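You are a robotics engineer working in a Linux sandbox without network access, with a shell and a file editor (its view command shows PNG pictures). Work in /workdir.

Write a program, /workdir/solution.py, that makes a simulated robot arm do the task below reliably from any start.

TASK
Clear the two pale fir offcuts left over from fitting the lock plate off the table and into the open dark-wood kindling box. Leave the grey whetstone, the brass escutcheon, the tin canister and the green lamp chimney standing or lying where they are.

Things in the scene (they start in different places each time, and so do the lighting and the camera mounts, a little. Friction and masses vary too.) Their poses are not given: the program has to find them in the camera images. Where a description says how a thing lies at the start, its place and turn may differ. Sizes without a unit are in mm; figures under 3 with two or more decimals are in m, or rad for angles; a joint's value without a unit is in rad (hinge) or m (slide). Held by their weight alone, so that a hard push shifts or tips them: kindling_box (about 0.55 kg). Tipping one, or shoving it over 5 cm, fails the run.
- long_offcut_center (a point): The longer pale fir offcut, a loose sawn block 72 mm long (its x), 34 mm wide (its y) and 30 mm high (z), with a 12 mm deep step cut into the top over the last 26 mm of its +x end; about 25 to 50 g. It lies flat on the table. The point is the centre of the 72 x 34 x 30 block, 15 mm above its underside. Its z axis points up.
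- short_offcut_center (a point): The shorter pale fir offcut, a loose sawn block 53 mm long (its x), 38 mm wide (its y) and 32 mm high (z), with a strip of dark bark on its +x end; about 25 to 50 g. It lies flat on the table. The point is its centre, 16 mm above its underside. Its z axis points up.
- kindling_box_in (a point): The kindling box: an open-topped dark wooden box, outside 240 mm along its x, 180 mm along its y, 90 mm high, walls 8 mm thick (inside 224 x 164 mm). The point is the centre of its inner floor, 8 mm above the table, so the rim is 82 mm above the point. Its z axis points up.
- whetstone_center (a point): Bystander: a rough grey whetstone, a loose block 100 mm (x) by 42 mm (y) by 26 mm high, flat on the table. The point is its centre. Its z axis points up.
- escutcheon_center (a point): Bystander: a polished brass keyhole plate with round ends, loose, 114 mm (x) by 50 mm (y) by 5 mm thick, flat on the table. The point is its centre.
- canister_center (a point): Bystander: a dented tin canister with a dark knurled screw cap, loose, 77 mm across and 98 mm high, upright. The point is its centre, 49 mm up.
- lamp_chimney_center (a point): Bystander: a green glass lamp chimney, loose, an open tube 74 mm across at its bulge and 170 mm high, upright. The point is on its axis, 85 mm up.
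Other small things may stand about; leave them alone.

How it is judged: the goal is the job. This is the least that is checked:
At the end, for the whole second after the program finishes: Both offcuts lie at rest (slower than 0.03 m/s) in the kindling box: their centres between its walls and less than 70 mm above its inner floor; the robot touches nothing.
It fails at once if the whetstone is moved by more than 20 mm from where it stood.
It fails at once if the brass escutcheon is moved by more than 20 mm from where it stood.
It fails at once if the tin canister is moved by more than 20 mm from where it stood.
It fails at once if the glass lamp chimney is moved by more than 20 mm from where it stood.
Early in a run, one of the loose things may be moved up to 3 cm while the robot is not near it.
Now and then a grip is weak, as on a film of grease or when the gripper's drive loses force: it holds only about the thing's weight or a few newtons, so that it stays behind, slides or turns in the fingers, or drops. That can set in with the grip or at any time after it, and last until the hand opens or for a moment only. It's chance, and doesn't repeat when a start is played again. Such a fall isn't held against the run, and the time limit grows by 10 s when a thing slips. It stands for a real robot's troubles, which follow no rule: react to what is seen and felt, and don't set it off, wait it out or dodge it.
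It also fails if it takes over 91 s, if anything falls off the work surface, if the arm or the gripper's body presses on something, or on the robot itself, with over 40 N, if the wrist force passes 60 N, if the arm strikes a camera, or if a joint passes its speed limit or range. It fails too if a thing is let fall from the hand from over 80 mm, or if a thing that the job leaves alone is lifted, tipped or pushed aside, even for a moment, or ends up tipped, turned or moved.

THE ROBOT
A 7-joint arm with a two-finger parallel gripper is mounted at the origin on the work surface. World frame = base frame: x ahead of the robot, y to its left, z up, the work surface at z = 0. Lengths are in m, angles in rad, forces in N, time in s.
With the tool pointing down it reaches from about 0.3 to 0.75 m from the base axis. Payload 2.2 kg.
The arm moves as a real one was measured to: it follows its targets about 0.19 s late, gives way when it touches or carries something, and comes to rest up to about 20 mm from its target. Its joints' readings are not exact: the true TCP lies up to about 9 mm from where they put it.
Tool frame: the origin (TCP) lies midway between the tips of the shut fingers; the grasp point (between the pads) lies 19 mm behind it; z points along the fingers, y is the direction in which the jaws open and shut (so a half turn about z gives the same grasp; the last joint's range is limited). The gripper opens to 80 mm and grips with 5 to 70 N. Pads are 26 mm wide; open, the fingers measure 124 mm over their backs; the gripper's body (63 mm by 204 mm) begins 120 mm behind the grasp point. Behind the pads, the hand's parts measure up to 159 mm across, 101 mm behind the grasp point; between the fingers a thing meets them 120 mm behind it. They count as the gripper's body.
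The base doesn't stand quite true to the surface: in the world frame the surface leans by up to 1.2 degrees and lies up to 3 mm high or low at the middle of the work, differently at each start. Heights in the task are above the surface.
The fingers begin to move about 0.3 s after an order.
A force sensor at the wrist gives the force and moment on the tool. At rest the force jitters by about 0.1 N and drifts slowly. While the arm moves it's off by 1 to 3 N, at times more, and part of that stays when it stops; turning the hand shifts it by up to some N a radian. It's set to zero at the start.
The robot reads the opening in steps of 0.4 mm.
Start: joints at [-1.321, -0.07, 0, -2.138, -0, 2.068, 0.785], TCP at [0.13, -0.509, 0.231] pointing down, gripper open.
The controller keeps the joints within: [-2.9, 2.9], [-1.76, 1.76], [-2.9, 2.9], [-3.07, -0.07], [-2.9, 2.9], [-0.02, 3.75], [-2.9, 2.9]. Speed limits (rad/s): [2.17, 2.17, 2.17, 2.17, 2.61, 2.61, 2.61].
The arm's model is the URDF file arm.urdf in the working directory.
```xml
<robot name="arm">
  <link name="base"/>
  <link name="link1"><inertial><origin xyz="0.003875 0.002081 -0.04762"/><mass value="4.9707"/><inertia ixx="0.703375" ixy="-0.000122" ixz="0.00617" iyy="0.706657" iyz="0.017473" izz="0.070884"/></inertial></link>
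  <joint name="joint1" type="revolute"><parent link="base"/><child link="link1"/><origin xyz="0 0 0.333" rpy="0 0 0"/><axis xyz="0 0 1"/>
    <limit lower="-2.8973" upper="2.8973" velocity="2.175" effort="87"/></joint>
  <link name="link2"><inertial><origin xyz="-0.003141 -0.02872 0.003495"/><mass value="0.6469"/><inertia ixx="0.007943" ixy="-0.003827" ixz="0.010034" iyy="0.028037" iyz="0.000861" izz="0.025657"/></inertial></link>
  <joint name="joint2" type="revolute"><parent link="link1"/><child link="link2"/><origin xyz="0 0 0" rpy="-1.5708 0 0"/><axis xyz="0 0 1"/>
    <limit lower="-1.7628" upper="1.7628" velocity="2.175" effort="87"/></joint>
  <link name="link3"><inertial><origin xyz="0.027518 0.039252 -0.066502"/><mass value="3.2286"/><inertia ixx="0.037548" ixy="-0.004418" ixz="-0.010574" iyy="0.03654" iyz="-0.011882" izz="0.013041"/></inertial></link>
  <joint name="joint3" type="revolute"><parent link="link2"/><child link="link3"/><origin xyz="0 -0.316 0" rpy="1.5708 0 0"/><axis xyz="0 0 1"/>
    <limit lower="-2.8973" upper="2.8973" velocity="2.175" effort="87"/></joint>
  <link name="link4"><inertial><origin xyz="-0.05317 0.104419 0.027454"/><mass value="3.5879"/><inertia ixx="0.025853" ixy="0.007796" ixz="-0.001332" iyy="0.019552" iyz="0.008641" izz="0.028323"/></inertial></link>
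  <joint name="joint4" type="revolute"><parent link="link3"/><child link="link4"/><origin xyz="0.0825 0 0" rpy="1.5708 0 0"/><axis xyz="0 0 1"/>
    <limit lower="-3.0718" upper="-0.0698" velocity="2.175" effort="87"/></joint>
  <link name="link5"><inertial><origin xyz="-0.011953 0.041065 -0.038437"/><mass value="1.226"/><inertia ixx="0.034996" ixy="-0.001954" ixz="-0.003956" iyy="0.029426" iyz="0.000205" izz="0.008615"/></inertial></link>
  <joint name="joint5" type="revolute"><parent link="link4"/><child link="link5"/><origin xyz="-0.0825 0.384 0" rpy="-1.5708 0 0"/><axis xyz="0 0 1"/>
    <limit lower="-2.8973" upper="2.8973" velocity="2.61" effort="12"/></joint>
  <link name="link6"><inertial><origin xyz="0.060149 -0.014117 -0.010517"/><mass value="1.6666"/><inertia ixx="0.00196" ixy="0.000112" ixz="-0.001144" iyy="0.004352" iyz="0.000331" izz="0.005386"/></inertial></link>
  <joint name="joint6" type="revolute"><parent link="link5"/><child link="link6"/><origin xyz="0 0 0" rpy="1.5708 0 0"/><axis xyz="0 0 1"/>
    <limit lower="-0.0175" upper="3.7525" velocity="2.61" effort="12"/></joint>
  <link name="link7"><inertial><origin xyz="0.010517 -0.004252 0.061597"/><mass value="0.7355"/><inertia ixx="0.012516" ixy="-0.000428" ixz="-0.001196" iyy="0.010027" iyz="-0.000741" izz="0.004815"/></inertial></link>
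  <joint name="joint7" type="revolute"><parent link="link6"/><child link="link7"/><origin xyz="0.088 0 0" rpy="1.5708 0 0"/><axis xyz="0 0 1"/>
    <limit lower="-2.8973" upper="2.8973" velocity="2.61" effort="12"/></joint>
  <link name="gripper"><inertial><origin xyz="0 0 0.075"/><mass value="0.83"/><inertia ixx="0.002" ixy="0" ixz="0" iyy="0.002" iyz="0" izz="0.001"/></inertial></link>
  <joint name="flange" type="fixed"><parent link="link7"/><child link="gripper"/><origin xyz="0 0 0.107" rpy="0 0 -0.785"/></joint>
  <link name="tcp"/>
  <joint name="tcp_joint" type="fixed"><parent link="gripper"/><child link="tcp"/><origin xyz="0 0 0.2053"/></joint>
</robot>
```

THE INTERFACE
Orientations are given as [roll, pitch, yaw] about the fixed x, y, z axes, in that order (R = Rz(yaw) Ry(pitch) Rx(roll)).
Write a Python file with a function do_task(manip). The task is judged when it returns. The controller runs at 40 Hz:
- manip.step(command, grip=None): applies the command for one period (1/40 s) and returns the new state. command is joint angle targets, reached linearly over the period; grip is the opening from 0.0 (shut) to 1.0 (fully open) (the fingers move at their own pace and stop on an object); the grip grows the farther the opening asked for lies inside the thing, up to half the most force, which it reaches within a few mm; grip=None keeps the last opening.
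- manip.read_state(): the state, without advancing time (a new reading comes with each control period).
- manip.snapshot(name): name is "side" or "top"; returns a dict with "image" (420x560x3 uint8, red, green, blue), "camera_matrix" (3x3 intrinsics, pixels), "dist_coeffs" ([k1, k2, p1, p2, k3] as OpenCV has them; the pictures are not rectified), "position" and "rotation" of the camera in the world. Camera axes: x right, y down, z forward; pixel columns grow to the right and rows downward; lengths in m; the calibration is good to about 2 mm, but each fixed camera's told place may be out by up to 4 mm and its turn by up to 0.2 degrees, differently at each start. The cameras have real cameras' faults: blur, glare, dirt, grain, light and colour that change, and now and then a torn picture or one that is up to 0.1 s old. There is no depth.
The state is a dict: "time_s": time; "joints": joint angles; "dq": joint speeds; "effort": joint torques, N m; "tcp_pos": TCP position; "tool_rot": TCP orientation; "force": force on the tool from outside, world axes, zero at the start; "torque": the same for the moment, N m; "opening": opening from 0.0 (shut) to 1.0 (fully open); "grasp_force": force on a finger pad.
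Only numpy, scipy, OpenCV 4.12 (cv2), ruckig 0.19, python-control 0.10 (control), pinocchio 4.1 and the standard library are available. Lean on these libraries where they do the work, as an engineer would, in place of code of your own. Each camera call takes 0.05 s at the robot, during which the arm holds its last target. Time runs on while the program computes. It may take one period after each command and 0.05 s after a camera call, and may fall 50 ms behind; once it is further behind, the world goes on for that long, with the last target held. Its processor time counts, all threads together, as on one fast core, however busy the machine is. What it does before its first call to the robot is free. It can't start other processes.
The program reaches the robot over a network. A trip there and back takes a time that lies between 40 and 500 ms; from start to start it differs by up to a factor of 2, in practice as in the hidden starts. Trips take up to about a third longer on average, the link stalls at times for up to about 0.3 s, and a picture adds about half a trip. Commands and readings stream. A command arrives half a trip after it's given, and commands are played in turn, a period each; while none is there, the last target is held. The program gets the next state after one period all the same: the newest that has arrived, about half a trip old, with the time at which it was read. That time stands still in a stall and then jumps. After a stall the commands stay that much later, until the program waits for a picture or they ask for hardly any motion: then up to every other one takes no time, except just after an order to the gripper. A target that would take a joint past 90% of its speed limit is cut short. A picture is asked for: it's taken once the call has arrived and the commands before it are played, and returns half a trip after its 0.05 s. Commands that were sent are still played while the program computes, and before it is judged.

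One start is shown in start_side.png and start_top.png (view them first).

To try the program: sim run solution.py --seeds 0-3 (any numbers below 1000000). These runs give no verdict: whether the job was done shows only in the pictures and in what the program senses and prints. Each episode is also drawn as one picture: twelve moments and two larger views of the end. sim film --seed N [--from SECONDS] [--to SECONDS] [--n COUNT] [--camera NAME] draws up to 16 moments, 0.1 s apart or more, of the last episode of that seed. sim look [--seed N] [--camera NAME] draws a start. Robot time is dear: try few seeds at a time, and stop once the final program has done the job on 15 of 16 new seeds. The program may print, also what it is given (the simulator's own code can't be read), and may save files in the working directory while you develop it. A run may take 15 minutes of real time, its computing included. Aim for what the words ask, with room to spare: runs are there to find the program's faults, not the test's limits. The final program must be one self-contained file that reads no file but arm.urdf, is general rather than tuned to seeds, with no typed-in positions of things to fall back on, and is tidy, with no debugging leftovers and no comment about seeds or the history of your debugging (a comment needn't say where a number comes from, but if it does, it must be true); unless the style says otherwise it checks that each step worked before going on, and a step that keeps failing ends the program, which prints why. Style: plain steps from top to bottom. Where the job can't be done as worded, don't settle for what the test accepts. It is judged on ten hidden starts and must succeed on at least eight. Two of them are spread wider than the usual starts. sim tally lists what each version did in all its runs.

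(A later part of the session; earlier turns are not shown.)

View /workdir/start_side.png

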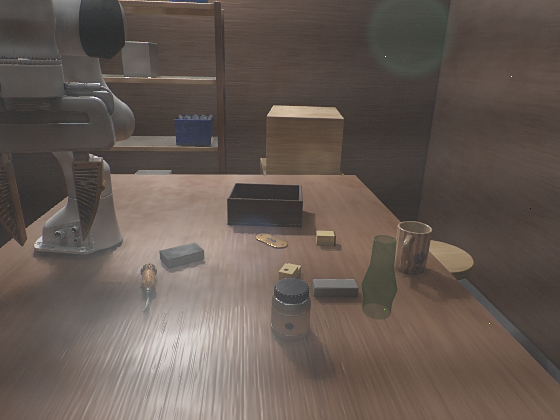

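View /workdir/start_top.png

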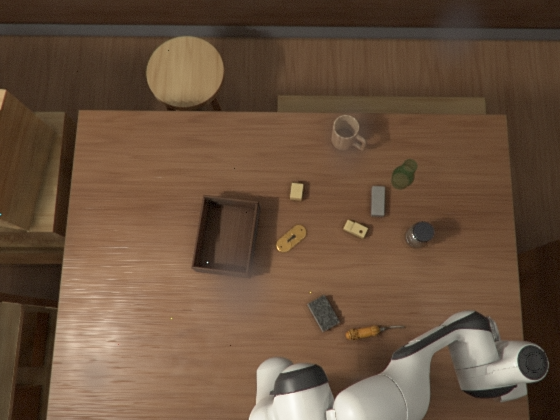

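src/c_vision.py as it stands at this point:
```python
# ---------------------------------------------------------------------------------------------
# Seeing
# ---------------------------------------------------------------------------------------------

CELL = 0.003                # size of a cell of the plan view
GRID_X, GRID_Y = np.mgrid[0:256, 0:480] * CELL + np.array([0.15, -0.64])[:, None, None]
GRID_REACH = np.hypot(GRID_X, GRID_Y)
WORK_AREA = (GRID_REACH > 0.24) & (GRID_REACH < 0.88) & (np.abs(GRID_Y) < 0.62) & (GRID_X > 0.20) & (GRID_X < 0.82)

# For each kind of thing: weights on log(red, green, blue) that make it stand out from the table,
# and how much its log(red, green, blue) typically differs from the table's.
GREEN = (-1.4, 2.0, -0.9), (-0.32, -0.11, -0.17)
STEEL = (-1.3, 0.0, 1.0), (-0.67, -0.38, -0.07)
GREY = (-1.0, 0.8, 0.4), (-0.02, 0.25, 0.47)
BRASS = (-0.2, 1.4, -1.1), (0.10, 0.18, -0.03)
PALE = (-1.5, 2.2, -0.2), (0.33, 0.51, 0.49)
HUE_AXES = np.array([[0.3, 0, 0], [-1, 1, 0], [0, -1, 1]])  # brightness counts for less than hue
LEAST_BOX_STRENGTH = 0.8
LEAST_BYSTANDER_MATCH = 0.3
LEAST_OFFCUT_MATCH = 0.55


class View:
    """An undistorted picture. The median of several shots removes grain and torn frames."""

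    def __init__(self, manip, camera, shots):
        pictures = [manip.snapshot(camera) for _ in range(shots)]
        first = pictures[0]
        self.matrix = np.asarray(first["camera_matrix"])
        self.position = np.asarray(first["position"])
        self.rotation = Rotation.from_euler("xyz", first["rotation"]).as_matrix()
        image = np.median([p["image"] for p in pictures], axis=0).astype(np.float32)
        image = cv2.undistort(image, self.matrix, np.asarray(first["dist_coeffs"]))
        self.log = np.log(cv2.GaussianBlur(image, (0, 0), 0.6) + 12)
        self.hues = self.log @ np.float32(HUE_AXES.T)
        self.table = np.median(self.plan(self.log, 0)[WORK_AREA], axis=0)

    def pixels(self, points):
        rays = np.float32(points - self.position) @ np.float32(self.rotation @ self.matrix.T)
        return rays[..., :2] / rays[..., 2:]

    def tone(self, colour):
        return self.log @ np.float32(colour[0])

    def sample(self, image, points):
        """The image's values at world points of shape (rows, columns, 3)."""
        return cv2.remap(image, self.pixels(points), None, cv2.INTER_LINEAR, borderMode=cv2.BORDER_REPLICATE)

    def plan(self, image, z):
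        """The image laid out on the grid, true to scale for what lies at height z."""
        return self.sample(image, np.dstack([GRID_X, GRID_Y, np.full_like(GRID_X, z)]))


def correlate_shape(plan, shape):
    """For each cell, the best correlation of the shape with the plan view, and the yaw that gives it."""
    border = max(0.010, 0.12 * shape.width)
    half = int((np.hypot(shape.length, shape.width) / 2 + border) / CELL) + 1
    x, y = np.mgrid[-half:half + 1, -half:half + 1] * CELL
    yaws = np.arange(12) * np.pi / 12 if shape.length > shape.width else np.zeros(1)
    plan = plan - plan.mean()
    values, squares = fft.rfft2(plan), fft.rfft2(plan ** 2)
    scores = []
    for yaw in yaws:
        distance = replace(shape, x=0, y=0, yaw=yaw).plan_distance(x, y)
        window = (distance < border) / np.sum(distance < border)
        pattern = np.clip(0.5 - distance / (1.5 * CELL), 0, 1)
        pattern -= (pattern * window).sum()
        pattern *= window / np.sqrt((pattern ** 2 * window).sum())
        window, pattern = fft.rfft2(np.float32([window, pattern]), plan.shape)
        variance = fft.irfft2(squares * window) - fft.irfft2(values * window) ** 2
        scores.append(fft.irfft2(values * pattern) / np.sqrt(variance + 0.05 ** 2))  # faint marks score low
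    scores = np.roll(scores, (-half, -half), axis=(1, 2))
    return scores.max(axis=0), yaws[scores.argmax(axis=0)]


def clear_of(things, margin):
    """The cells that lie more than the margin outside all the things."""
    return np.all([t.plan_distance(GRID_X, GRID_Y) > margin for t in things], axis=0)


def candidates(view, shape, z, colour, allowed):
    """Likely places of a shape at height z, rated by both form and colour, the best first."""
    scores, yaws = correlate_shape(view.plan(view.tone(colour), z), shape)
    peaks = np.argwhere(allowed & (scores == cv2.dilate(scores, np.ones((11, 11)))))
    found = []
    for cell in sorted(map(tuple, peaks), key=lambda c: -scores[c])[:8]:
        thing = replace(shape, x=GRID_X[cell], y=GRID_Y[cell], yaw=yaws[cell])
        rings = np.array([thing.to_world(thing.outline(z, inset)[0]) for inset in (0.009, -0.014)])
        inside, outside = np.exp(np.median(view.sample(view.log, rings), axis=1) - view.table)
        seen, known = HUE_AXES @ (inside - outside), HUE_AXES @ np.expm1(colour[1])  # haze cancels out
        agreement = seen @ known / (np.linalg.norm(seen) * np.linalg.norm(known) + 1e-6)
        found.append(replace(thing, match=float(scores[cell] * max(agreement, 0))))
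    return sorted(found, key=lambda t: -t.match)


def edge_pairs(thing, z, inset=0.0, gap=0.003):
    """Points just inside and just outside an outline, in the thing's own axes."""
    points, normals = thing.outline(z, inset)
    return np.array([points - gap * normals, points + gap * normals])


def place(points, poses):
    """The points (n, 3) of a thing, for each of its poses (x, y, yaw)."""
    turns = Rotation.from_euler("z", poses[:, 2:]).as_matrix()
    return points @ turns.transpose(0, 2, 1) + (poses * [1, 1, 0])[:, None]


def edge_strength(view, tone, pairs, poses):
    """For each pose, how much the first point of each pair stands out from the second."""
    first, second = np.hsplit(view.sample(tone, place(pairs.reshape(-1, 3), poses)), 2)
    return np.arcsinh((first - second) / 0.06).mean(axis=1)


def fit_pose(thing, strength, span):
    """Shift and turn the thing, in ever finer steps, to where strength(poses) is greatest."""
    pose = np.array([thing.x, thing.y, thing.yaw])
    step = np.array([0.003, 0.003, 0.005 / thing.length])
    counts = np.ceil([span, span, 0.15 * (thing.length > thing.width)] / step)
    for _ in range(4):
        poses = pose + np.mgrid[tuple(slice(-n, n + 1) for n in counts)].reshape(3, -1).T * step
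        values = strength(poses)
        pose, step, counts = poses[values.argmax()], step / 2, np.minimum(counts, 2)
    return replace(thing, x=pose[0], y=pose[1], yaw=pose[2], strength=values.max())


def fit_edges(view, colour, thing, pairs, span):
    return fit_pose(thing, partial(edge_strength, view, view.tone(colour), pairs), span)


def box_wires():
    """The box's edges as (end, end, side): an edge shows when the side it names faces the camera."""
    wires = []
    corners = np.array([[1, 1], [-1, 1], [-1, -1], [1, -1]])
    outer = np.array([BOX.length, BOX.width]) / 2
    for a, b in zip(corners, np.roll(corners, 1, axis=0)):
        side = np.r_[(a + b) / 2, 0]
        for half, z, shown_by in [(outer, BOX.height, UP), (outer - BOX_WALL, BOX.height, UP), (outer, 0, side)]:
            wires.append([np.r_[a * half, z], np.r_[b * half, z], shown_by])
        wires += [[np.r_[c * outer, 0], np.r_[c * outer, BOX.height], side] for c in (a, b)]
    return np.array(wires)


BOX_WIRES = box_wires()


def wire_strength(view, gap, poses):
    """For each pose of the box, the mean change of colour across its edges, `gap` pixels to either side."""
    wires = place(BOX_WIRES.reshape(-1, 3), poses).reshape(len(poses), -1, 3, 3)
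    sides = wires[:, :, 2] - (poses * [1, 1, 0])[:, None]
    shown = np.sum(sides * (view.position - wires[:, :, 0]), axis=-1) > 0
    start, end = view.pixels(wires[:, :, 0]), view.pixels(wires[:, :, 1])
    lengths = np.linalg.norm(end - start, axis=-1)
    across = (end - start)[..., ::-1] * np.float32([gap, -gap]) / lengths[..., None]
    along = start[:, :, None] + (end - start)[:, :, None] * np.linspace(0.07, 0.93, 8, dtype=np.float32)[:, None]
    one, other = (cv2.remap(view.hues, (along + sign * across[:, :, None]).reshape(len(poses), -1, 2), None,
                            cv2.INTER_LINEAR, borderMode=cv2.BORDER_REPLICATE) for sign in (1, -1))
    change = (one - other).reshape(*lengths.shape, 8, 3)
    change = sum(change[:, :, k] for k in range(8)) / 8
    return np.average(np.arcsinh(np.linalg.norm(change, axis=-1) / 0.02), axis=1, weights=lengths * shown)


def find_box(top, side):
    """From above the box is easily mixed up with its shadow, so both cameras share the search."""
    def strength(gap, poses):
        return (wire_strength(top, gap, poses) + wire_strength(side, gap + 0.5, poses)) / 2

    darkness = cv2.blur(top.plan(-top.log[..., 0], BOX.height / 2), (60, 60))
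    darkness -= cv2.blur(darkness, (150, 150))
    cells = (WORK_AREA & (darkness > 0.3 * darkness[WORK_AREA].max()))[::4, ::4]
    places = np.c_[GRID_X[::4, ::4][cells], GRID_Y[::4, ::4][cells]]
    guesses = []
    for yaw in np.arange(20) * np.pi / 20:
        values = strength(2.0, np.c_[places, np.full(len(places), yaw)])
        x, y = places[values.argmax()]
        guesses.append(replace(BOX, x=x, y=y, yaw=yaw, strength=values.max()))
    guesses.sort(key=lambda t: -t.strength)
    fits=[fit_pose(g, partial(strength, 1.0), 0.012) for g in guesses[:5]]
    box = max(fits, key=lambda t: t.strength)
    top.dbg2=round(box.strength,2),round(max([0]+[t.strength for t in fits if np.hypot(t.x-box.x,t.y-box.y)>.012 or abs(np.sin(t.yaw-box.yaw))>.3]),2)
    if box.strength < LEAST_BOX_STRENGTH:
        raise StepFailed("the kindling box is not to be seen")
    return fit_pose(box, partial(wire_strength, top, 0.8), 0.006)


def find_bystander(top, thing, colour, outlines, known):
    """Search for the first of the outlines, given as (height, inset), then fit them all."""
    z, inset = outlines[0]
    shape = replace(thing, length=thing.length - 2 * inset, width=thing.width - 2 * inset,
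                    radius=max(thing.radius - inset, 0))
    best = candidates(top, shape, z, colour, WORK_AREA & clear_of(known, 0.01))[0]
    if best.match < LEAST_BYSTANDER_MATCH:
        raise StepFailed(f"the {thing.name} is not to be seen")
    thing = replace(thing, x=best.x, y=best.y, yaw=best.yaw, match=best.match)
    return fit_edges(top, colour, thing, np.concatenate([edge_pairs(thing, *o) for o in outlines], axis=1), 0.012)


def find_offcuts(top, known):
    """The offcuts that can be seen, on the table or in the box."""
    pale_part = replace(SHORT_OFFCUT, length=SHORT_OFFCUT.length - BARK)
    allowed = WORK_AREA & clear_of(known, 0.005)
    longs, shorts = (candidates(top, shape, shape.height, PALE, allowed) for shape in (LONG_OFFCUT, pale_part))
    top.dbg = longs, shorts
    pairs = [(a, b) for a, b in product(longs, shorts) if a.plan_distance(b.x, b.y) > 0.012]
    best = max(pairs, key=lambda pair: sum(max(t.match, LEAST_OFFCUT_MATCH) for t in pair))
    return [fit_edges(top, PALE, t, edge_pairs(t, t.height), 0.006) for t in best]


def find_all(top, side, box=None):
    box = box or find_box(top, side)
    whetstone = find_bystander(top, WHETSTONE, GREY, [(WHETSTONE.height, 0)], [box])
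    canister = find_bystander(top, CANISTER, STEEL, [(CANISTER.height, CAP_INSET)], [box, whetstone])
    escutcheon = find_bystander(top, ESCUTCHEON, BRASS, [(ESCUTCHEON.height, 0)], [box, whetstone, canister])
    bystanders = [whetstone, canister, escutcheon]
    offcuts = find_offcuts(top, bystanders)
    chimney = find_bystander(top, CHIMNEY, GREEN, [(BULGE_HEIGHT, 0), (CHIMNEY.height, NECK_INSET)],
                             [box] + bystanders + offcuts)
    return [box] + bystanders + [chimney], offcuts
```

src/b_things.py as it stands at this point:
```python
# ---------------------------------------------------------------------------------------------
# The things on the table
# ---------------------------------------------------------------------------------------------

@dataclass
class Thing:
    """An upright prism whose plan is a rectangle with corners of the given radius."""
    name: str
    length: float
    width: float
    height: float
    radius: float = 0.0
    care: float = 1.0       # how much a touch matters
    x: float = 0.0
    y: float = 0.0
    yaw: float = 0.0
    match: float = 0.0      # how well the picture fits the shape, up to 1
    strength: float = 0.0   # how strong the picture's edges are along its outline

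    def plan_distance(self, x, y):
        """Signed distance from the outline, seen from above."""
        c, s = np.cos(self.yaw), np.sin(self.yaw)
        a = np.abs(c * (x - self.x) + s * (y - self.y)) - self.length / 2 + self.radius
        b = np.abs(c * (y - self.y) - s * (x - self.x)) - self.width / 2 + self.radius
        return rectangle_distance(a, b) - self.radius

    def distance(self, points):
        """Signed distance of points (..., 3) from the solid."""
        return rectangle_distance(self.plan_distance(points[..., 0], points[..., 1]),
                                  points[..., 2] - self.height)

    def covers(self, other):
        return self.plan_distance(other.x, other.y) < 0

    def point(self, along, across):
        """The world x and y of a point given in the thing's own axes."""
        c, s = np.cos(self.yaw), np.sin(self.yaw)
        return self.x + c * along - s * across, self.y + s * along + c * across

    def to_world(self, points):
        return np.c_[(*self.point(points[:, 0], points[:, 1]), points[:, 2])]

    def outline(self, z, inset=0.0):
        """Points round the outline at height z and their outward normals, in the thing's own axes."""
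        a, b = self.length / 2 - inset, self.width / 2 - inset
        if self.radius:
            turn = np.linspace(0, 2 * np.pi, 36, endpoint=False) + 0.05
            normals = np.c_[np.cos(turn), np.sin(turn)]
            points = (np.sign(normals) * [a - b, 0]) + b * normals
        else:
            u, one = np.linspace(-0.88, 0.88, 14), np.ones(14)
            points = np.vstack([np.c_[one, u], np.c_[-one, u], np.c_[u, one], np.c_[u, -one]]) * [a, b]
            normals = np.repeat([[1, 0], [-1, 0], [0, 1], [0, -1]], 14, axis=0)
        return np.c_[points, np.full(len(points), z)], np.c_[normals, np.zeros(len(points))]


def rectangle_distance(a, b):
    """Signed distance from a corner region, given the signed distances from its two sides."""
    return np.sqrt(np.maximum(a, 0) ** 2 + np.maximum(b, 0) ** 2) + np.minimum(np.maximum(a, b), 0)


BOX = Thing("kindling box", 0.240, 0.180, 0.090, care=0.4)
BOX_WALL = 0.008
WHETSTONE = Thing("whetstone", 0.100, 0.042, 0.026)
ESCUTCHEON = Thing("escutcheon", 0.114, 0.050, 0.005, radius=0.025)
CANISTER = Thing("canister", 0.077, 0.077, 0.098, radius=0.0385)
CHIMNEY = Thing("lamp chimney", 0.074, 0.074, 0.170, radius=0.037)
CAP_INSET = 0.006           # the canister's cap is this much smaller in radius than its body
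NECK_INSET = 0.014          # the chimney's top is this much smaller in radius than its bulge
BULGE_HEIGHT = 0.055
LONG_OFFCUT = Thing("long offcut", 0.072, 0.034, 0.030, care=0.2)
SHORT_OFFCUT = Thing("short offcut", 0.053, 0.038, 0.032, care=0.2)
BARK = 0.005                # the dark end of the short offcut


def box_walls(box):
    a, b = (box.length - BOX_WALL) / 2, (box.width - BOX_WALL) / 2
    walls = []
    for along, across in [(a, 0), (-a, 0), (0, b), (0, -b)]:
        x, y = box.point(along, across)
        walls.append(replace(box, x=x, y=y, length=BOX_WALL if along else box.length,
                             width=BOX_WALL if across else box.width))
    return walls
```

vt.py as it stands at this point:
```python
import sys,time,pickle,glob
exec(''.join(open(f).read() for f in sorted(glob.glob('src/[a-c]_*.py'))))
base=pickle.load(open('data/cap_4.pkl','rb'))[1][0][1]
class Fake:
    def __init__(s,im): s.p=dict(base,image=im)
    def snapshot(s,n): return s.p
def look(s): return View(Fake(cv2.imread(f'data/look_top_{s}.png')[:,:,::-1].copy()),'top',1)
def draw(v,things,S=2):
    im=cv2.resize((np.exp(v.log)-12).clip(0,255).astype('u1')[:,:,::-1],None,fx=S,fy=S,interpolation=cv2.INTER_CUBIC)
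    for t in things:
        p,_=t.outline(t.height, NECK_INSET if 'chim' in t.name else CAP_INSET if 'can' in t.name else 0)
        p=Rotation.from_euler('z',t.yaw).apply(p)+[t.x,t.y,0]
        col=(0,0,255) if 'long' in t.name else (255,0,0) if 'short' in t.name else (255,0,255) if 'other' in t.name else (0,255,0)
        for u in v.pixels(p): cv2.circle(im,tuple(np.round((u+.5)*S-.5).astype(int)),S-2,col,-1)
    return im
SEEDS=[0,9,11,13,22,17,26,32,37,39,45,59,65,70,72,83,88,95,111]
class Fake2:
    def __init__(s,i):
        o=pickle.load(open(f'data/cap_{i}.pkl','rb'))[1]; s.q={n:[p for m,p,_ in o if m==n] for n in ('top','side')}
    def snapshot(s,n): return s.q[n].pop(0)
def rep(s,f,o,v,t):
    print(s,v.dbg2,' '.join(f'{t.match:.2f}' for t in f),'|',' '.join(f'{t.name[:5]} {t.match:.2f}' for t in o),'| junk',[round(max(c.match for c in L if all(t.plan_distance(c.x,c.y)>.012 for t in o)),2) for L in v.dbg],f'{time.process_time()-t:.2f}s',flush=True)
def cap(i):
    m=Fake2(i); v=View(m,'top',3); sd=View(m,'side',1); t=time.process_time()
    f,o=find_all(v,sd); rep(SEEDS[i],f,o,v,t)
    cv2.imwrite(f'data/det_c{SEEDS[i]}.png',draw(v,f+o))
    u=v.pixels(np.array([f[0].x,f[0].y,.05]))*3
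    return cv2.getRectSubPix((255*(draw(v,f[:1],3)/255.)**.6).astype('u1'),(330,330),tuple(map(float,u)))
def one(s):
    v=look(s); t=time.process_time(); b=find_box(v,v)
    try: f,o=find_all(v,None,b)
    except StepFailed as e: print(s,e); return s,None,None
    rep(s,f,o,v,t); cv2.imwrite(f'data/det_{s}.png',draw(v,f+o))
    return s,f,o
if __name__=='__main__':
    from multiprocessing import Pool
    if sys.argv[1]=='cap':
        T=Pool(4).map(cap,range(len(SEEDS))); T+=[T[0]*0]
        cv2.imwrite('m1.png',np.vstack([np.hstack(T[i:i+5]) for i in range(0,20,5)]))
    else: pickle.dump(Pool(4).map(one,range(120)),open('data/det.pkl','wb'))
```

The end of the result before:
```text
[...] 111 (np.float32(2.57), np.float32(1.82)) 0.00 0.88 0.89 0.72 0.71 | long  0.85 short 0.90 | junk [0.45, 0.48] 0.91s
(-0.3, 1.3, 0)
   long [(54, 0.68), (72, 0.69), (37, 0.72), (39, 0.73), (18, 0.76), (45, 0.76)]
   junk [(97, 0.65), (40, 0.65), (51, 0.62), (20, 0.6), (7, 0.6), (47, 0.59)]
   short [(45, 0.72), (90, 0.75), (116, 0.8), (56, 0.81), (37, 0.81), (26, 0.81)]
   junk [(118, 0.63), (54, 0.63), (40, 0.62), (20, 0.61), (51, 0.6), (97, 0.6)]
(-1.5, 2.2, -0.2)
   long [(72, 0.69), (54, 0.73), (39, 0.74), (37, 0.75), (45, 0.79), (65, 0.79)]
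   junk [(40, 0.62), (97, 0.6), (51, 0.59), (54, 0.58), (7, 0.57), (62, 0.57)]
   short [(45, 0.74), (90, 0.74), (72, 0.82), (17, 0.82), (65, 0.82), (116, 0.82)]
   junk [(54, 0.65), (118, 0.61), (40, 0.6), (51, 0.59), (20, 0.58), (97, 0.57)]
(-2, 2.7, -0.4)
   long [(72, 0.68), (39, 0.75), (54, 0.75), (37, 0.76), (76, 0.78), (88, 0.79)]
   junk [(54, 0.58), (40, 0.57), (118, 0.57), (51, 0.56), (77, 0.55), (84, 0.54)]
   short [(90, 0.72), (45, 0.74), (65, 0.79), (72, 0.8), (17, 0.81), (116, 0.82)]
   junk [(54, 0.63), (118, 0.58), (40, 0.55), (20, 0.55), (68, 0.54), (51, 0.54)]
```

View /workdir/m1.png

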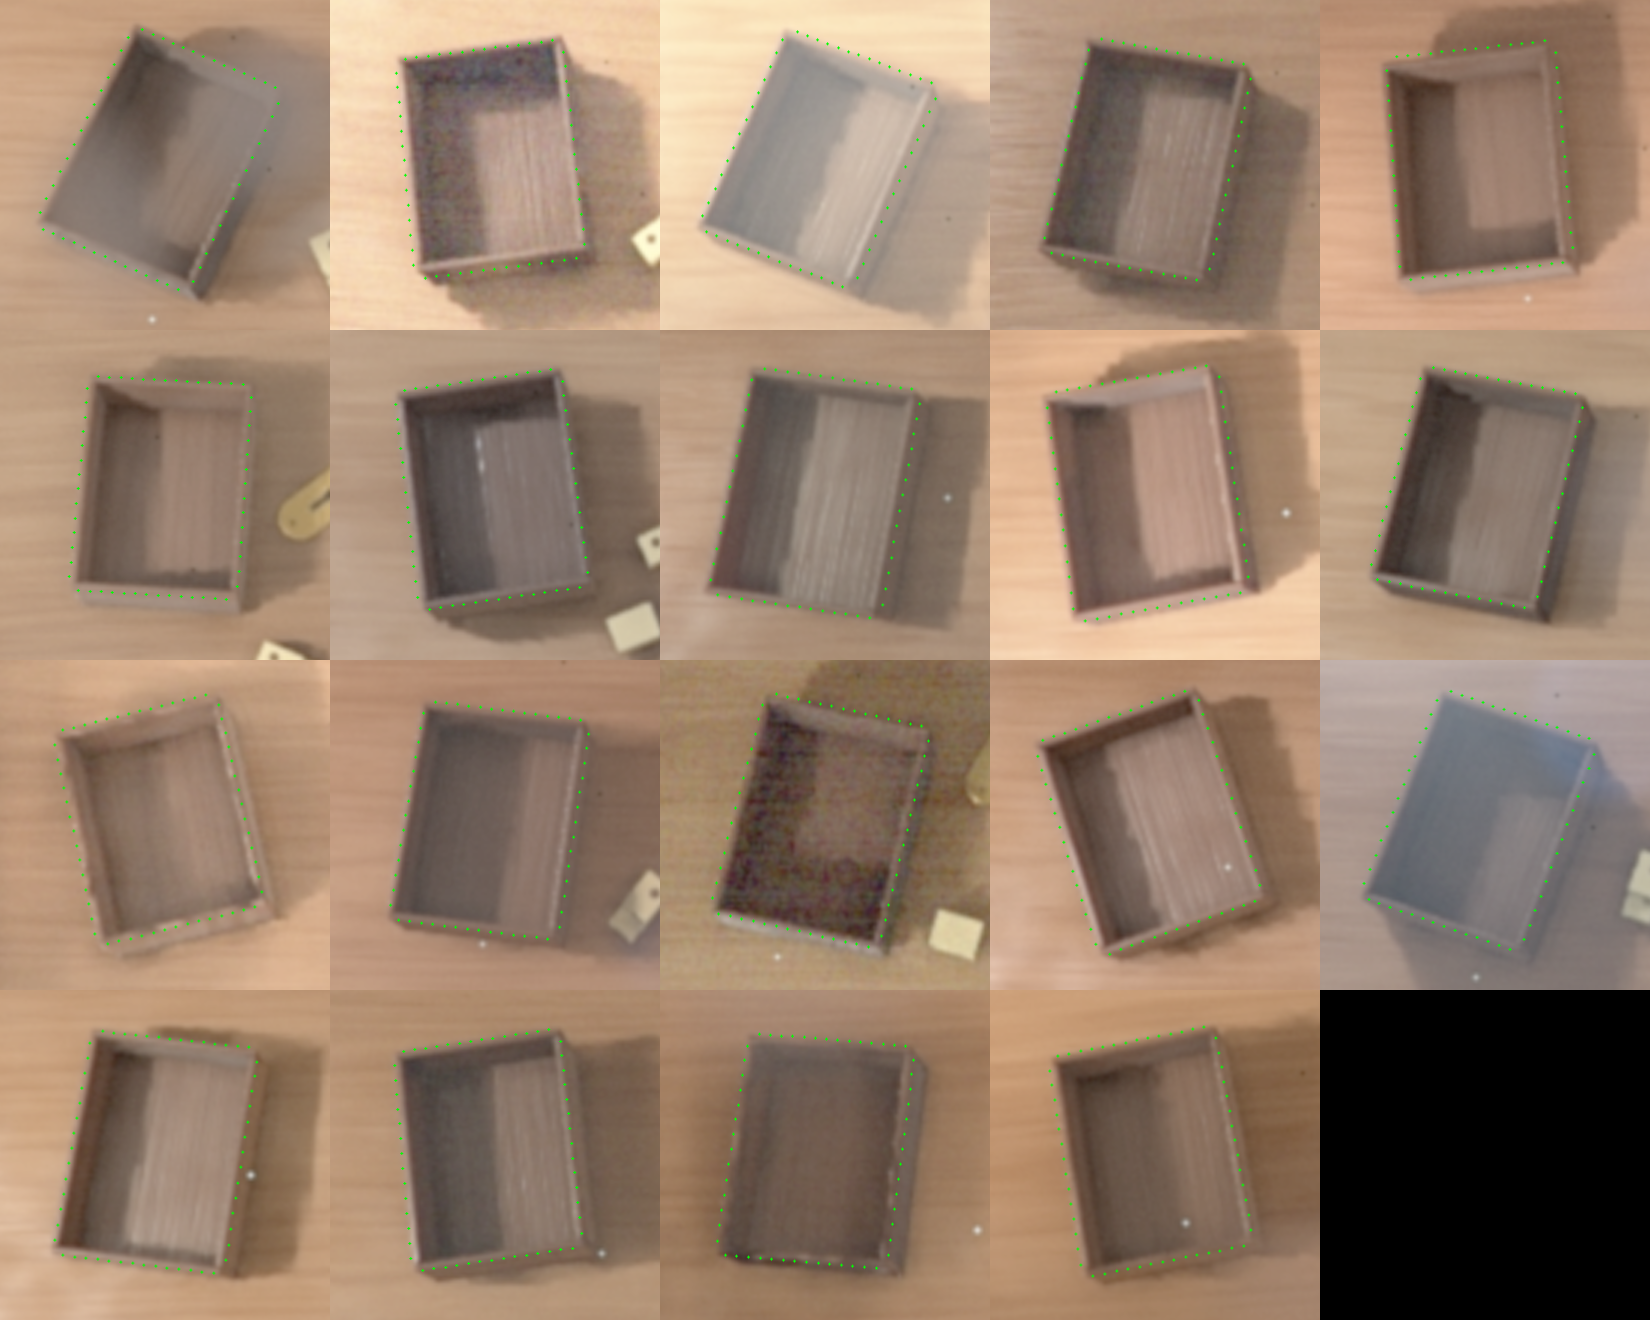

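```bash
cd /workdir; python - <<'E'
s=open('src/c_vision.py').read()
s=s.replace('''    fits=[fit_pose(g, partial(strength, 1.0), 0.012) for g in guesses[:5]]
    box = max(fits, key=lambda t: t.strength)
''','''    box = max((fit_pose(g, partial(strength, 1.0), 0.012) for g in guesses[:5]), key=lambda t: t.strength)
''')
s=''.join(l for l in s.splitlines(True) if 'dbg' not in l)
s=s.replace("LEAST_BOX_STRENGTH = 0.8","LEAST_BOX_STRENGTH = 1.5").replace("LEAST_OFFCUT_MATCH = 0.55","LEAST_OFFCUT_MATCH = 0.6")
s=s.replace("PALE = (-1.5, 2.2, -0.2)","PALE = (-1.7, 2.4, -0.3)")
s=s.replace('''    """An undistorted picture. The median of several shots removes grain and torn frames."""

    def __init__(self, manip, camera, shots):''','''    """An undistorted picture. The median of several shots removes grain and torn frames.

    `origin` is where the things' frame has its origin, as this camera sees it.
    """

    def __init__(self, manip, camera, shots, origin=0.0):''').replace('np.asarray(first["position"])','np.asarray(first["position"]) - origin')
s=s.replace("        self.table = np.median(self.plan(self.log, 0)[WORK_AREA], axis=0)\n","")
s=s.replace("    found = []\n    for cell","    table = np.median(view.plan(view.log, 0)[WORK_AREA][::20], axis=0)\n    found = []\n    for cell").replace("view.table","table")
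s=s.replace('''def fit_edges(view, colour, thing, pairs, span):
    return fit_pose(thing, partial(edge_strength, view, view.tone(colour), pairs), span)
''','''def fit_edges(view, colour, thing, outlines, span):
    """Fit the thing's outlines, given as (height, inset), to the edges of the picture."""
    points, normals = (np.vstack(part) for part in zip(*(thing.outline(*o) for o in outlines)))
    outward = Rotation.from_euler("z", thing.yaw).apply(normals)
    shown = (points[:, 2] > 0) | (outward @ (view.position - [thing.x, thing.y, 0]) > 0)
    pairs = np.array([points - 0.003 * normals, points + 0.003 * normals])[:, shown]
    return fit_pose(thing, partial(edge_strength, view, view.tone(colour), pairs), span)
''')
a=s.index("def edge_pairs"); b=s.index("def place(")
s=s[:a]+s[b:]
s=s.replace("np.concatenate([edge_pairs(thing, *o) for o in outlines], axis=1), 0.012","outlines, 0.012")
a=s.index("def find_offcuts")
s=s[:a]+'''def find_offcuts(top, known):
    """The offcuts that can be seen, on the table or in the box."""
    pale_part = replace(SHORT_OFFCUT, length=SHORT_OFFCUT.length - BARK)
    allowed = WORK_AREA & clear_of(known, 0.005)
    longs, shorts = (candidates(top, shape, shape.height, PALE, allowed) for shape in (LONG_OFFCUT, pale_part))
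    longs = [replace(t, match=t.match + 0.05) for t in longs]  # its knot and step cost it that much
    pairs = [(a, b) for a, b in product(longs, shorts) if a.plan_distance(b.x, b.y) > 0.012]
    best = max(pairs, key=lambda pair: sum(max(t.match, LEAST_OFFCUT_MATCH) for t in pair))
    fitted = [fit_edges(top, PALE, t, [(t.height, 0), (0, 0)], 0.006) for t in best if t.match > LEAST_OFFCUT_MATCH]
    return [replace(t, length=max(t.length, SHORT_OFFCUT.length)) for t in fitted]


def find_clutter(top, known):
    """Patches that are not of the table's colour and belong to no known thing."""
    plan = cv2.GaussianBlur(top.plan(top.hues, 0.03), (0, 0), 1.2)
    odd = plan - np.median(plan[WORK_AREA], axis=0)
    odd[..., 0] = np.maximum(plan[..., 0] - cv2.blur(plan[..., 0], (50, 50)), 0)  # shadows don't count
    mask = (np.linalg.norm(odd, axis=-1) > 0.18) & WORK_AREA
    for thing in known:
        mask &= clear_of([thing], 0.012 + 0.3 * thing.height)
    clutter = []
    for contour in cv2.findContours(np.uint8(mask), cv2.RETR_EXTERNAL, cv2.CHAIN_APPROX_SIMPLE)[0]:
        (column, row), (length, width), angle = cv2.minAreaRect(contour)
        if min(length, width) * CELL > 0.012 and max(length, width) * CELL < 0.2:
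            clutter.append(replace(CLUTTER, length=length * CELL, width=width * CELL, yaw=np.radians(90 - angle),
                                   x=GRID_X[0, 0] + row * CELL, y=GRID_Y[0, 0] + column * CELL))
    return clutter


@dataclass
class Scene:
    box: Thing
    offcuts: list
    bystanders: list
    clutter: list
    views: list

    def obstacles(self, but=None):
        return box_walls(self.box) + self.bystanders + self.clutter + [t for t in self.offcuts if t is not but]


def read_scene(top, side):
    box = find_box(top, side)
    whetstone = find_bystander(top, WHETSTONE, GREY, [(WHETSTONE.height, 0)], [box])
    canister = find_bystander(top, CANISTER, STEEL, [(CANISTER.height, CAP_INSET)], [box, whetstone])
    escutcheon = find_bystander(top, ESCUTCHEON, BRASS, [(ESCUTCHEON.height, 0)], [box, whetstone, canister])
    bystanders = [whetstone, canister, escutcheon]
    offcuts = find_offcuts(top, bystanders)
    bystanders.append(find_bystander(top, CHIMNEY, GREEN, [(BULGE_HEIGHT, 0), (CHIMNEY.height, NECK_INSET)],
                                     [box] + bystanders + offcuts))
    return Scene(box, offcuts, bystanders, find_clutter(top, [box] + bystanders + offcuts), [top, side])


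def has_moved(thing, before, now):
    """Whether the thing's patch of the earlier picture clearly fits better at another place in the later one."""
    outlines = np.vstack([thing.to_world(thing.outline(z)[0]) for z in (0, thing.height)])
    corners = before.pixels(outlines)
    low, high, reach = corners.min(axis=0), corners.max(axis=0), 18
    centre, size = (low + high) / 2, np.int32(high - low) + 3
    patch, area = (np.dstack([cv2.getRectSubPix(channel, size + extra, centre) for channel in cv2.split(view.hues)])
                   for view, extra in ((before, 0), (now, 2 * reach)))
    scores = cv2.matchTemplate(area, patch, cv2.TM_CCOEFF_NORMED)
    return scores.max() > max(0.7, scores[reach - 1:reach + 2, reach - 1:reach + 2].max() + 0.05)


def finger_offset(shut, opened, state):
    """How far the top camera sees the fingers from where the joints put them, and how well they show.

    The two views differ just where the fingers stand, shut or open.
    """
    change = shut.log - opened.log
    change = np.linalg.norm(change - np.median(change, axis=(0, 1)), axis=-1)
    depth, side = np.mgrid[-0.016:0.09:0.002, -0.1:0.1001:0.002].reshape(2, -1)
    thickness = np.interp(depth, FINGER_DEPTHS, FINGER_THICKNESS)
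    beyond = np.abs(side) - STROKE / 2 * state["opening"]
    pattern = (depth > 0) & ((np.abs(side) < thickness) | ((beyond > 0) & (beyond < thickness)))
    face = np.c_[np.full_like(side, PAD_WIDTH / 2), side, -depth]
    points = state["tcp_pos"] + Rotation.from_euler("xyz", state["tool_rot"]).apply(face)
    shifts = np.mgrid[-0.02:0.0201:0.001, -0.02:0.0201:0.001, 0:1].reshape(3, -1).T
    seen = shut.sample(np.sqrt(change), points + shifts[:, None])
    seen -= seen.mean(axis=1, keepdims=True)
    pattern = pattern - pattern.mean()
    scores = seen @ pattern / (np.linalg.norm(seen, axis=1) * np.linalg.norm(pattern))
    return shifts[scores.argmax()], scores.max()


'''
open('src/c_vision.py','w').write(s)
s=open('src/b_things.py').read()
s=s.replace("BARK =",'CLUTTER = Thing("other thing", 0, 0, 0.05, care=0.1)\nBARK =')
s=s.replace("def box_walls",'''STROKE = 0.080              # the gripper's widest opening
PAD_WIDTH = 0.026
FINGER_DEPTHS = [0.0, 0.038, 0.080, 0.139]          # behind the tips; the fingers are wedges
FINGER_THICKNESS = [0.003, 0.022, 0.040, 0.040]


def box_walls''')
s=s.replace("BARK = 0.005                # the dark end of the short offcut\n\n","BARK = 0.005                # the dark end of the short offcut\n")
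open('src/b_things.py','w').write(s)
E
cat > src/d_plan.py <<'E'
# ---------------------------------------------------------------------------------------------
# Planning. A pose of the hand is (x, y, z, yaw, tilt, lean): the TCP, the heading of the tool's
# x axis, the tilt about the line along which the jaws shut, and the lean towards one finger.
# ---------------------------------------------------------------------------------------------

LOW_TRAVEL = 0.14           # fingertip height that carries an offcut well over the box's rim
HIGH_TRAVEL = 0.23          # fingertip height that clears everything
LEAST_CLEARANCE = 0.004
WRIST_DEPTH = 0.3123        # from the TCP back to the axis of joint 6
WRIST_REACH = 0.765         # as far as that point may be from the shoulder
SHOULDER = np.array([0.0, 0.0, 0.333])


def tool_rotation(poses):
    yaw, tilt, lean = np.moveaxis(poses[..., 3:], -1, 0)
    return Rotation.from_euler("ZXY", np.stack([yaw, lean, -tilt], axis=-1)).as_matrix() @ np.diag([1, -1, -1])


def hand_model():
    """Points on the hand with its fingers shut, and the way each of them moves when they open."""
    points = []
    for side, x, depth in product((1, -1), np.linspace(-0.5, 0.5, 3) * PAD_WIDTH,
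                                  np.r_[0:0.04:0.008, 0.04:0.131:0.015]):
        back = max(np.interp(depth, FINGER_DEPTHS, FINGER_THICKNESS), 0.008)
        points.append((x, side * back, -depth, side))
        if depth < 0.04:
            points.append((x, 0, -depth, side))
    for half_width, depth in [(0.0315, 0.139), (0.0315, 0.17), (0.08, 0.2)]:  # body, then what is mounted on it
        points += [(x * half_width, y, -depth, 0) for x, y in product((-1, 0, 1), np.linspace(-0.102, 0.102, 9))]
    points = np.array(points)
    return points[:, :3], points[:, 3:] * [0, 0.5, 0]


HAND_POINTS, HAND_SPREAD = hand_model()


def hand_points(poses, openings):
    """The hand's points in the world, for each pose and opening."""
    local = HAND_POINTS + HAND_SPREAD * np.reshape(openings, (-1, 1, 1))
    return np.float32(local @ tool_rotation(poses).transpose(0, 2, 1) + poses[:, None, :3])


def tip_drop(poses, openings):
    """How far the lowest corner of the fingertips lies below the TCP."""
    return PAD_WIDTH / 2 * np.abs(np.sin(poses[..., 4])) + openings / 2 * np.abs(np.sin(poses[..., 5]))


def risk(points, obstacles):
    """A cost for each set of points that rises steeply as they come near the obstacles."""
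    return sum(t.care * np.exp(-t.distance(points).min(axis=1) / 0.005) for t in obstacles)


def overreach(poses):
    """A cost for poses that the arm would have to stretch or fold too much to come down to."""
    wrist = poses[:, :3] - WRIST_DEPTH * tool_rotation(poses)[:, :, 2]
    wrist[:, 2] += HIGH_TRAVEL - poses[:, 2]
    stretch = np.linalg.norm(wrist - SHOULDER, axis=1) - WRIST_REACH
    fold = 0.27 - np.hypot(wrist[:, 0], wrist[:, 1])
    return 50 * np.maximum(np.maximum(stretch, fold), 0)


@dataclass
class Grasp:
    offcut: Thing           # turned so that its width lies between the jaws
    pose: np.ndarray        # with the fingertips on the table
    opening: float
    cost: float


def plan_grasp(offcut, scene):
    """The grasp that best keeps the hand clear of everything, and is otherwise as plain as can be."""
    near = [t for t in scene.obstacles(but=offcut) if t.plan_distance(offcut.x, offcut.y) < 0.2]
    endwise = replace(offcut, length=offcut.width, width=offcut.length, yaw=offcut.yaw + np.pi / 2)
    grasps = []
    for block, handicap in ((offcut, 0.0), (endwise, 0.02)):
        #                  along                            across twist tilt  lean
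        limits = np.array([0.3 * (block.length - PAD_WIDTH), 0.01, 0.35, 0.55, 0.3])
        penalties = np.array([0.04, 0.01, 0.06, 0.04, 0.1])

        def poses_of(choices):
            along, across, twist, tilt, lean, opening = choices
            poses = np.c_[(*block.point(along, across), 0 * along, block.yaw + twist, tilt, lean)]
            poses[:, 2] = tip_drop(poses, opening)
            axes = tool_rotation(poses)[:, :, 2]
            poses[:, :2] += axes[:, :2] / axes[:, 2:] * (poses[:, 2:3] - block.height / 2)  # aim at mid height
            return poses

        def cost(choices):
            poses = poses_of(choices)
            return (risk(hand_points(poses, choices[5]), near + [replace(block, care=0.4)]) + overreach(poses)
                    + (choices[:5].T / limits) ** 2 @ penalties + handicap)

        best = np.r_[np.zeros(5), STROKE]
        if cost(best[:, None])[0] > 0.012:
            bounds = [*zip(-limits, limits), (block.width + 0.006, STROKE)]
            best = differential_evolution(cost, bounds, x0=np.r_[np.zeros(5), STROKE - 1e-6], maxiter=40, popsize=10,
                                          tol=0, rng=0, vectorized=True, updating="deferred", polish=False).x
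        grasps.append(Grasp(block, poses_of(best[:, None])[0], best[5], cost(best[:, None])[0]))
        if grasps[-1].cost < 0.03:
            break
    return min(grasps, key=lambda g: g.cost)


def check_grasp(grasp, scene):
    points = hand_points(grasp.pose[None], grasp.opening)
    for thing in scene.bystanders:
        if thing.distance(points).min() < LEAST_CLEARANCE:
            raise StepFailed(f"every grasp of the {grasp.offcut.name} comes too near the {thing.name}")


def plan_release(grasp, opening, scene):
    """Poses that set the held offcut flat on the box's floor, the best first.

    Places towards the ends of the box are preferred, which leaves room for the other offcut.
    """
    along, across, turn = np.array(list(product(np.linspace(-0.06, 0.06, 13), np.linspace(-0.03, 0.03, 5),
                                                np.arange(12) * np.pi / 6))).T
    poses = np.c_[(*scene.box.point(along, across), 0 * along + BOX_WALL, scene.box.yaw + turn,
                   0 * along + grasp.pose[4], 0 * along)]
    block = grasp.offcut
    offset = Rotation.from_euler("z", -grasp.pose[3]).apply([block.x - grasp.pose[0], block.y - grasp.pose[1], 0])
    held = place(block.outline(block.height / 2)[0][::2] + [offset[0], 0, 0], poses[:, [0, 1, 3]])
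    others = [t for t in scene.obstacles() if t.name != block.name
              and t.plan_distance(scene.box.x, scene.box.y) < 0.2]
    costs = risk(np.hstack([hand_points(poses, opening), held]), others) + overreach(poses)
    if not any(scene.box.covers(t) for t in scene.offcuts):
        costs += 0.01 * (1 - np.abs(along) / 0.06)
    return poses[np.argsort(costs)]


def between(start, goal, shares):
    """Poses on the way from start to goal, swinging round the base."""
    ends = np.array([np.r_[np.hypot(*p[:2]), np.arctan2(p[1], p[0]), p[2:]] for p in (start, goal)])
    way = ends[0] + np.outer(shares, ends[1] - ends[0])
    return np.c_[way[:, 0] * np.cos(way[:, 1]), way[:, 0] * np.sin(way[:, 1]), way[:, 2:]]


def at_height(pose, z):
    return np.r_[pose[:2], z, pose[3:]]


def travel_height(start, goal, scene):
    """The low travel height if the way is clear there, with room for an offcut in the hand."""
    way = between(at_height(start, LOW_TRAVEL), at_height(goal, LOW_TRAVEL), np.linspace(0, 1, 40))
    points = hand_points(way, STROKE)
    tall = [t for t in scene.bystanders if t.height > LOW_TRAVEL - 0.04]
    return LOW_TRAVEL if all(t.distance(points).min() > 0.05 for t in tall) else HIGH_TRAVEL


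E
python - <<'E'
s=open('vt.py').read().replace('[a-c]_','[a-d]_')
a=s.index('def rep(')
s=s[:a]+'''def one(s):
    v=look(s); t=time.process_time()
    try: sc=read_scene(v,v)
    except StepFailed as e: print(s,e); return
    t1=time.process_time(); im=draw(v,[sc.box]+sc.bystanders+sc.offcuts+sc.clutter)
    if len(sc.offcuts)!=2: print(s,'MISSING')
    for o in sc.offcuts:
        t2=time.process_time(); g=plan_grasp(o,sc); P=hand_points(g.pose[None],g.opening)
        d=sorted((t.distance(P).min(),t.name) for t in sc.obstacles(but=o))[:2]
        rel=plan_release(g,g.offcut.width+.016,sc)[0]; Q=hand_points(rel[None],g.offcut.width+.016)
        print(f'{g.cost:.3f}',s,o.name[:5],'END' if g.offcut.width>.045 else '   ','open %.0f twist %.0f tilt %.0f lean %.0f'%(g.opening*1e3,*np.degrees([g.pose[3]-g.offcut.yaw,*g.pose[4:]])),'self %.0f'%(o.distance(P).min()*1e3),[(n[:6],round(float(x)*1e3)) for x,n in d],'rel %.0f r=%.2f'%(min(w.distance(Q).min() for w in box_walls(sc.box))*1e3,np.hypot(*rel[:2])),f'{t1-t:.1f}s {time.process_time()-t2:.2f}s',flush=True)
        for u in v.pixels(P[0][P[0][:,2]<.18]): cv2.circle(im,tuple(np.round(u*2+.5).astype(int)),0,(255,255,0),-1)
    cv2.imwrite(f'data/det_{s}.png',im)
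if __name__=='__main__':
    from multiprocessing import Pool
    Pool(4).map(one,range(120))
'''
open('vt.py','w').write(s)
E
export OMP_NUM_THREADS=1 OPENBLAS_NUM_THREADS=1; python vt.py > plan.txt; grep -v '^0\.' plan.txt; sort -rn plan.txt | head -60; awk '{print $1}' plan.txt | sort -n | sed -n '60p;120p;160p'; grep -o 'rel [0-9-]*' plan.txt | sort -k2 -n | uniq -c | head -5
```

```text
0.120 11 short END open 80 twist -2 tilt -9 lean 10 self 11 [('canist', 21), ('lamp c', 28)] rel 28 r=0.69 1.1s 0.28s
0.110 29 long      open 72 twist -4 tilt 26 lean -5 self 14 [('canist', 17), ('other ', 97)] rel 26 r=0.69 1.0s 0.26s
0.080 45 short     open 80 twist -8 tilt 24 lean -5 self 18 [('lamp c', 21), ('canist', 24)] rel 32 r=0.69 1.1s 0.28s
0.066 90 short     open 80 twist 10 tilt 10 lean -1 self 17 [('other ', 7), ('other ', 88)] rel 35 r=0.57 1.1s 0.37s
0.048 51 short END open 80 twist 0 tilt 0 lean 0 self 13 [('escutc', 34), ('kindli', 59)] rel 28 r=0.50 1.1s 0.34s
0.048 46 short END open 80 twist 0 tilt 0 lean 0 self 13 [('long o', 29), ('canist', 52)] rel 28 r=0.52 1.0s 0.26s
0.048 25 short     open 76 twist 1 tilt -9 lean -5 self 16 [('whetst', 20), ('kindli', 26)] rel 34 r=0.60 1.1s 0.32s
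0.047 94 long      open 79 twist 5 tilt -21 lean -2 self 20 [('lamp c', 22), ('whetst', 67)] rel 27 r=0.51 1.1s 0.32s
0.047 70 short END open 80 twist 0 tilt 0 lean 0 self 13 [('canist', 60), ('long o', 68)] rel 28 r=0.54 1.2s 0.26s
0.047 50 long      open 74 twist -0 tilt 12 lean -5 self 17 [('whetst', 20), ('short ', 76)] rel 28 r=0.61 1.1s 0.29s
0.044 16 short     open 77 twist -1 tilt 12 lean -4 self 17 [('whetst', 20), ('canist', 71)] rel 27 r=0.64 1.3s 0.32s
0.043 24 long      open 80 twist -5 tilt -20 lean 3 self 20 [('canist', 23), ('short ', 79)] rel 27 r=0.49 1.2s 0.30s
0.040 117 long      open 75 twist 3 tilt 17 lean 3 self 18 [('kindli', 18), ('kindli', 68)] rel 30 r=0.50 1.1s 0.32s
0.040 109 short     open 80 twist -7 tilt -7 lean -0 self 19 [('whetst', 20), ('long o', 31)] rel 31 r=0.64 1.3s 0.30s
0.039 75 long      open 70 twist -1 tilt 7 lean -4 self 17 [('short ', 12), ('lamp c', 46)] rel 29 r=0.52 1.1s 0.39s
0.039 21 long      open 65 twist 0 tilt 2 lean -0 self 15 [('escutc', 20), ('other ', 100)] rel 31 r=0.66 1.0s 0.27s
0.037 96 short     open 79 twist -0 tilt 7 lean -6 self 19 [('kindli', 21), ('kindli', 21)] rel 32 r=0.63 1.1s 0.39s
0.037 26 short     open 80 twist -5 tilt 3 lean 0 self 20 [('long o', 18), ('kindli', 19)] rel 30 r=0.60 1.1s 0.29s
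0.036 60 short     open 76 twist 3 tilt -4 lean 0 self 17 [('escutc', 20), ('long o', 71)] rel 31 r=0.66 1.1s 0.31s
0.035 46 long      open 80 twist 4 tilt -21 lean -1 self 21 [('lamp c', 24), ('short ', 50)] rel 27 r=0.51 1.0s 0.26s
0.032 81 long      open 80 twist -3 tilt 19 lean -2 self 22 [('lamp c', 26), ('canist', 29)] rel 26 r=0.52 1.0s 0.29s
0.032 43 long      open 72 twist -0 tilt 9 lean -3 self 18 [('short ', 13), ('other ', 61)] rel 35 r=0.52 1.1s 0.34s
0.031 70 long      open 80 twist 3 tilt -22 lean -1 self 22 [('lamp c', 28), ('short ', 78)] rel 27 r=0.57 1.2s 0.29s
0.029 93 long      open 73 twist 2 tilt 3 lean -0 self 18 [('escutc', 21), ('other ', 157)] rel 32 r=0.63 1.1s 0.14s
0.028 88 short     open 80 twist -4 tilt 4 lean 0 self 20 [('escutc', 21), ('whetst', 111)] rel 31 r=0.64 0.9s 0.18s
0.027 31 short     open 75 twist 2 tilt -4 lean 0 self 18 [('escutc', 22), ('long o', 23)] rel 30 r=0.58 1.1s 0.18s
0.025 87 short     open 80 twist -4 tilt 4 lean 0 self 20 [('escutc', 22), ('long o', 99)] rel 30 r=0.55 1.0s 0.16s
0.025 86 long      open 76 twist -2 tilt -6 lean 3 self 19 [('short ', 14), ('whetst', 81)] rel 31 r=0.69 1.1s 0.16s
0.024 59 long      open 80 twist -2 tilt 13 lean -3 self 22 [('kindli', 20), ('kindli', 70)] rel 29 r=0.61 1.1s 0.17s
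0.024 58 long      open 80 twist 4 tilt -8 lean -1 self 21 [('short ', 15), ('whetst', 53)] rel 27 r=0.60 1.1s 0.16s
0.024 51 long      open 71 twist 0 tilt -4 lean -0 self 19 [('whetst', 23), ('lamp c', 28)] rel 33 r=0.49 1.1s 0.16s
0.024 31 long      open 74 twist 0 tilt -3 lean -3 self 19 [('short ', 14), ('canist', 94)] rel 32 r=0.62 1.1s 0.19s
0.023 33 long      open 70 twist -0 tilt -1 lean 0 self 18 [('escutc', 22), ('canist', 97)] rel 30 r=0.70 1.2s 0.19s
0.022 48 long      open 80 twist 3 tilt -14 lean -1 self 22 [('canist', 26), ('escutc', 117)] rel 30 r=0.57 1.0s 0.15s
0.021 4 long      open 80 twist -3 tilt 12 lean 1 self 22 [('lamp c', 25), ('canist', 55)] rel 29 r=0.59 1.0s 0.16s
0.021 108 long      open 74 twist 1 tilt -3 lean 0 self 20 [('escutc', 23), ('lamp c', 42)] rel 32 r=0.63 1.1s 0.20s
0.020 8 short     open 80 twist 3 tilt -9 lean 0 self 20 [('lamp c', 25), ('escutc', 70)] rel 34 r=0.58 1.1s 0.18s
0.020 44 short     open 80 twist 2 tilt -15 lean -0 self 20 [('lamp c', 29), ('escutc', 104)] rel 29 r=0.52 1.1s 0.17s
0.020 107 long      open 79 twist 3 tilt -5 lean -1 self 21 [('whetst', 23), ('escutc', 122)] rel 32 r=0.55 1.0s 0.16s
0.019 72 long      open 75 twist 0 tilt -1 lean -3 self 20 [('kindli', 20), ('whetst', 86)] rel 30 r=0.59 1.1s 0.17s
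0.018 118 short     open 79 twist -0 tilt -2 lean -2 self 20 [('long o', 16), ('whetst', 133)] rel 29 r=0.54 1.1s 0.16s
0.018 118 long      open 73 twist -0 tilt -1 lean 1 self 19 [('short ', 16), ('kindli', 145)] rel 30 r=0.54 1.1s 0.18s
0.018 108 short     open 80 twist 1 tilt 5 lean 1 self 20 [('whetst', 24), ('kindli', 68)] rel 30 r=0.60 1.1s 0.17s
0.017 6 long      open 73 twist -0 tilt 2 lean 0 self 19 [('escutc', 24), ('lamp c', 121)] rel 31 r=0.67 1.0s 0.14s
0.017 43 short     open 80 twist 1 tilt 7 lean 2 self 20 [('kindli', 21), ('kindli', 31)] rel 31 r=0.52 1.1s 0.17s
0.015 74 short     open 80 twist -2 tilt -2 lean -0 self 21 [('escutc', 25), ('long o', 82)] rel 29 r=0.66 1.0s 0.20s
0.015 69 long      open 80 twist -2 tilt 6 lean -1 self 22 [('short ', 17), ('escutc', 97)] rel 30 r=0.63 1.2s 0.18s
0.015 103 long      open 79 twist 1 tilt 6 lean 1 self 22 [('whetst', 25), ('kindli', 109)] rel 31 r=0.63 1.1s 0.16s
0.014 12 short     open 80 twist 0 tilt 2 lean -1 self 21 [('whetst', 25), ('lamp c', 101)] rel 29 r=0.63 1.1s 0.17s
0.013 49 short     open 80 twist -0 tilt 8 lean -1 self 21 [('lamp c', 29), ('whetst', 36)] rel 32 r=0.62 1.0s 0.16s
0.013 11 long      open 80 twist 2 tilt -0 lean -0 self 22 [('other ', 14), ('escutc', 80)] rel 29 r=0.68 1.1s 0.17s
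0.012 85 long      open 78 twist -0 tilt 0 lean -0 self 22 [('escutc', 25), ('short ', 92)] rel 29 r=0.47 1.0s 0.18s
0.012 36 long      open 79 twist -0 tilt -2 lean 2 self 22 [('canist', 26), ('lamp c', 35)] rel 31 r=0.52 1.0s 0.16s
0.012 30 short     open 80 twist 0 tilt -4 lean -1 self 21 [('whetst', 27), ('kindli', 49)] rel 30 r=0.60 1.1s 0.18s
0.011 68 short     open 80 twist 0 tilt 0 lean 0 self 21 [('long o', 19), ('lamp c', 49)] rel 35 r=0.69 1.1s 0.04s
0.011 15 long      open 79 twist 0 tilt 0 lean -2 self 22 [('canist', 26), ('other ', 116)] rel 30 r=0.53 1.2s 0.16s
0.011 104 long      open 80 twist 1 tilt -1 lean -2 self 22 [('canist', 29), ('lamp c', 33)] rel 30 r=0.64 1.1s 0.16s
0.010 93 short     open 80 twist -1 tilt 7 lean 0 self 21 [('canist', 32), ('other ', 112)] rel 31 r=0.59 1.1s 0.14s
0.010 9 long      open 80 twist 0 tilt 0 lean 0 self 23 [('whetst', 26), ('kindli', 37)] rel 29 r=0.63 1.2s 0.04s
0.010 83 short     open 80 twist 0 tilt 0 lean 0 self 21 [('canist', 28), ('long o', 112)] rel 35 r=0.53 1.1s 0.04s
0.004
0.006
0.007
      2 rel 26
      6 rel 27
      5 rel 28
     96 rel 29
     13 rel 30
```

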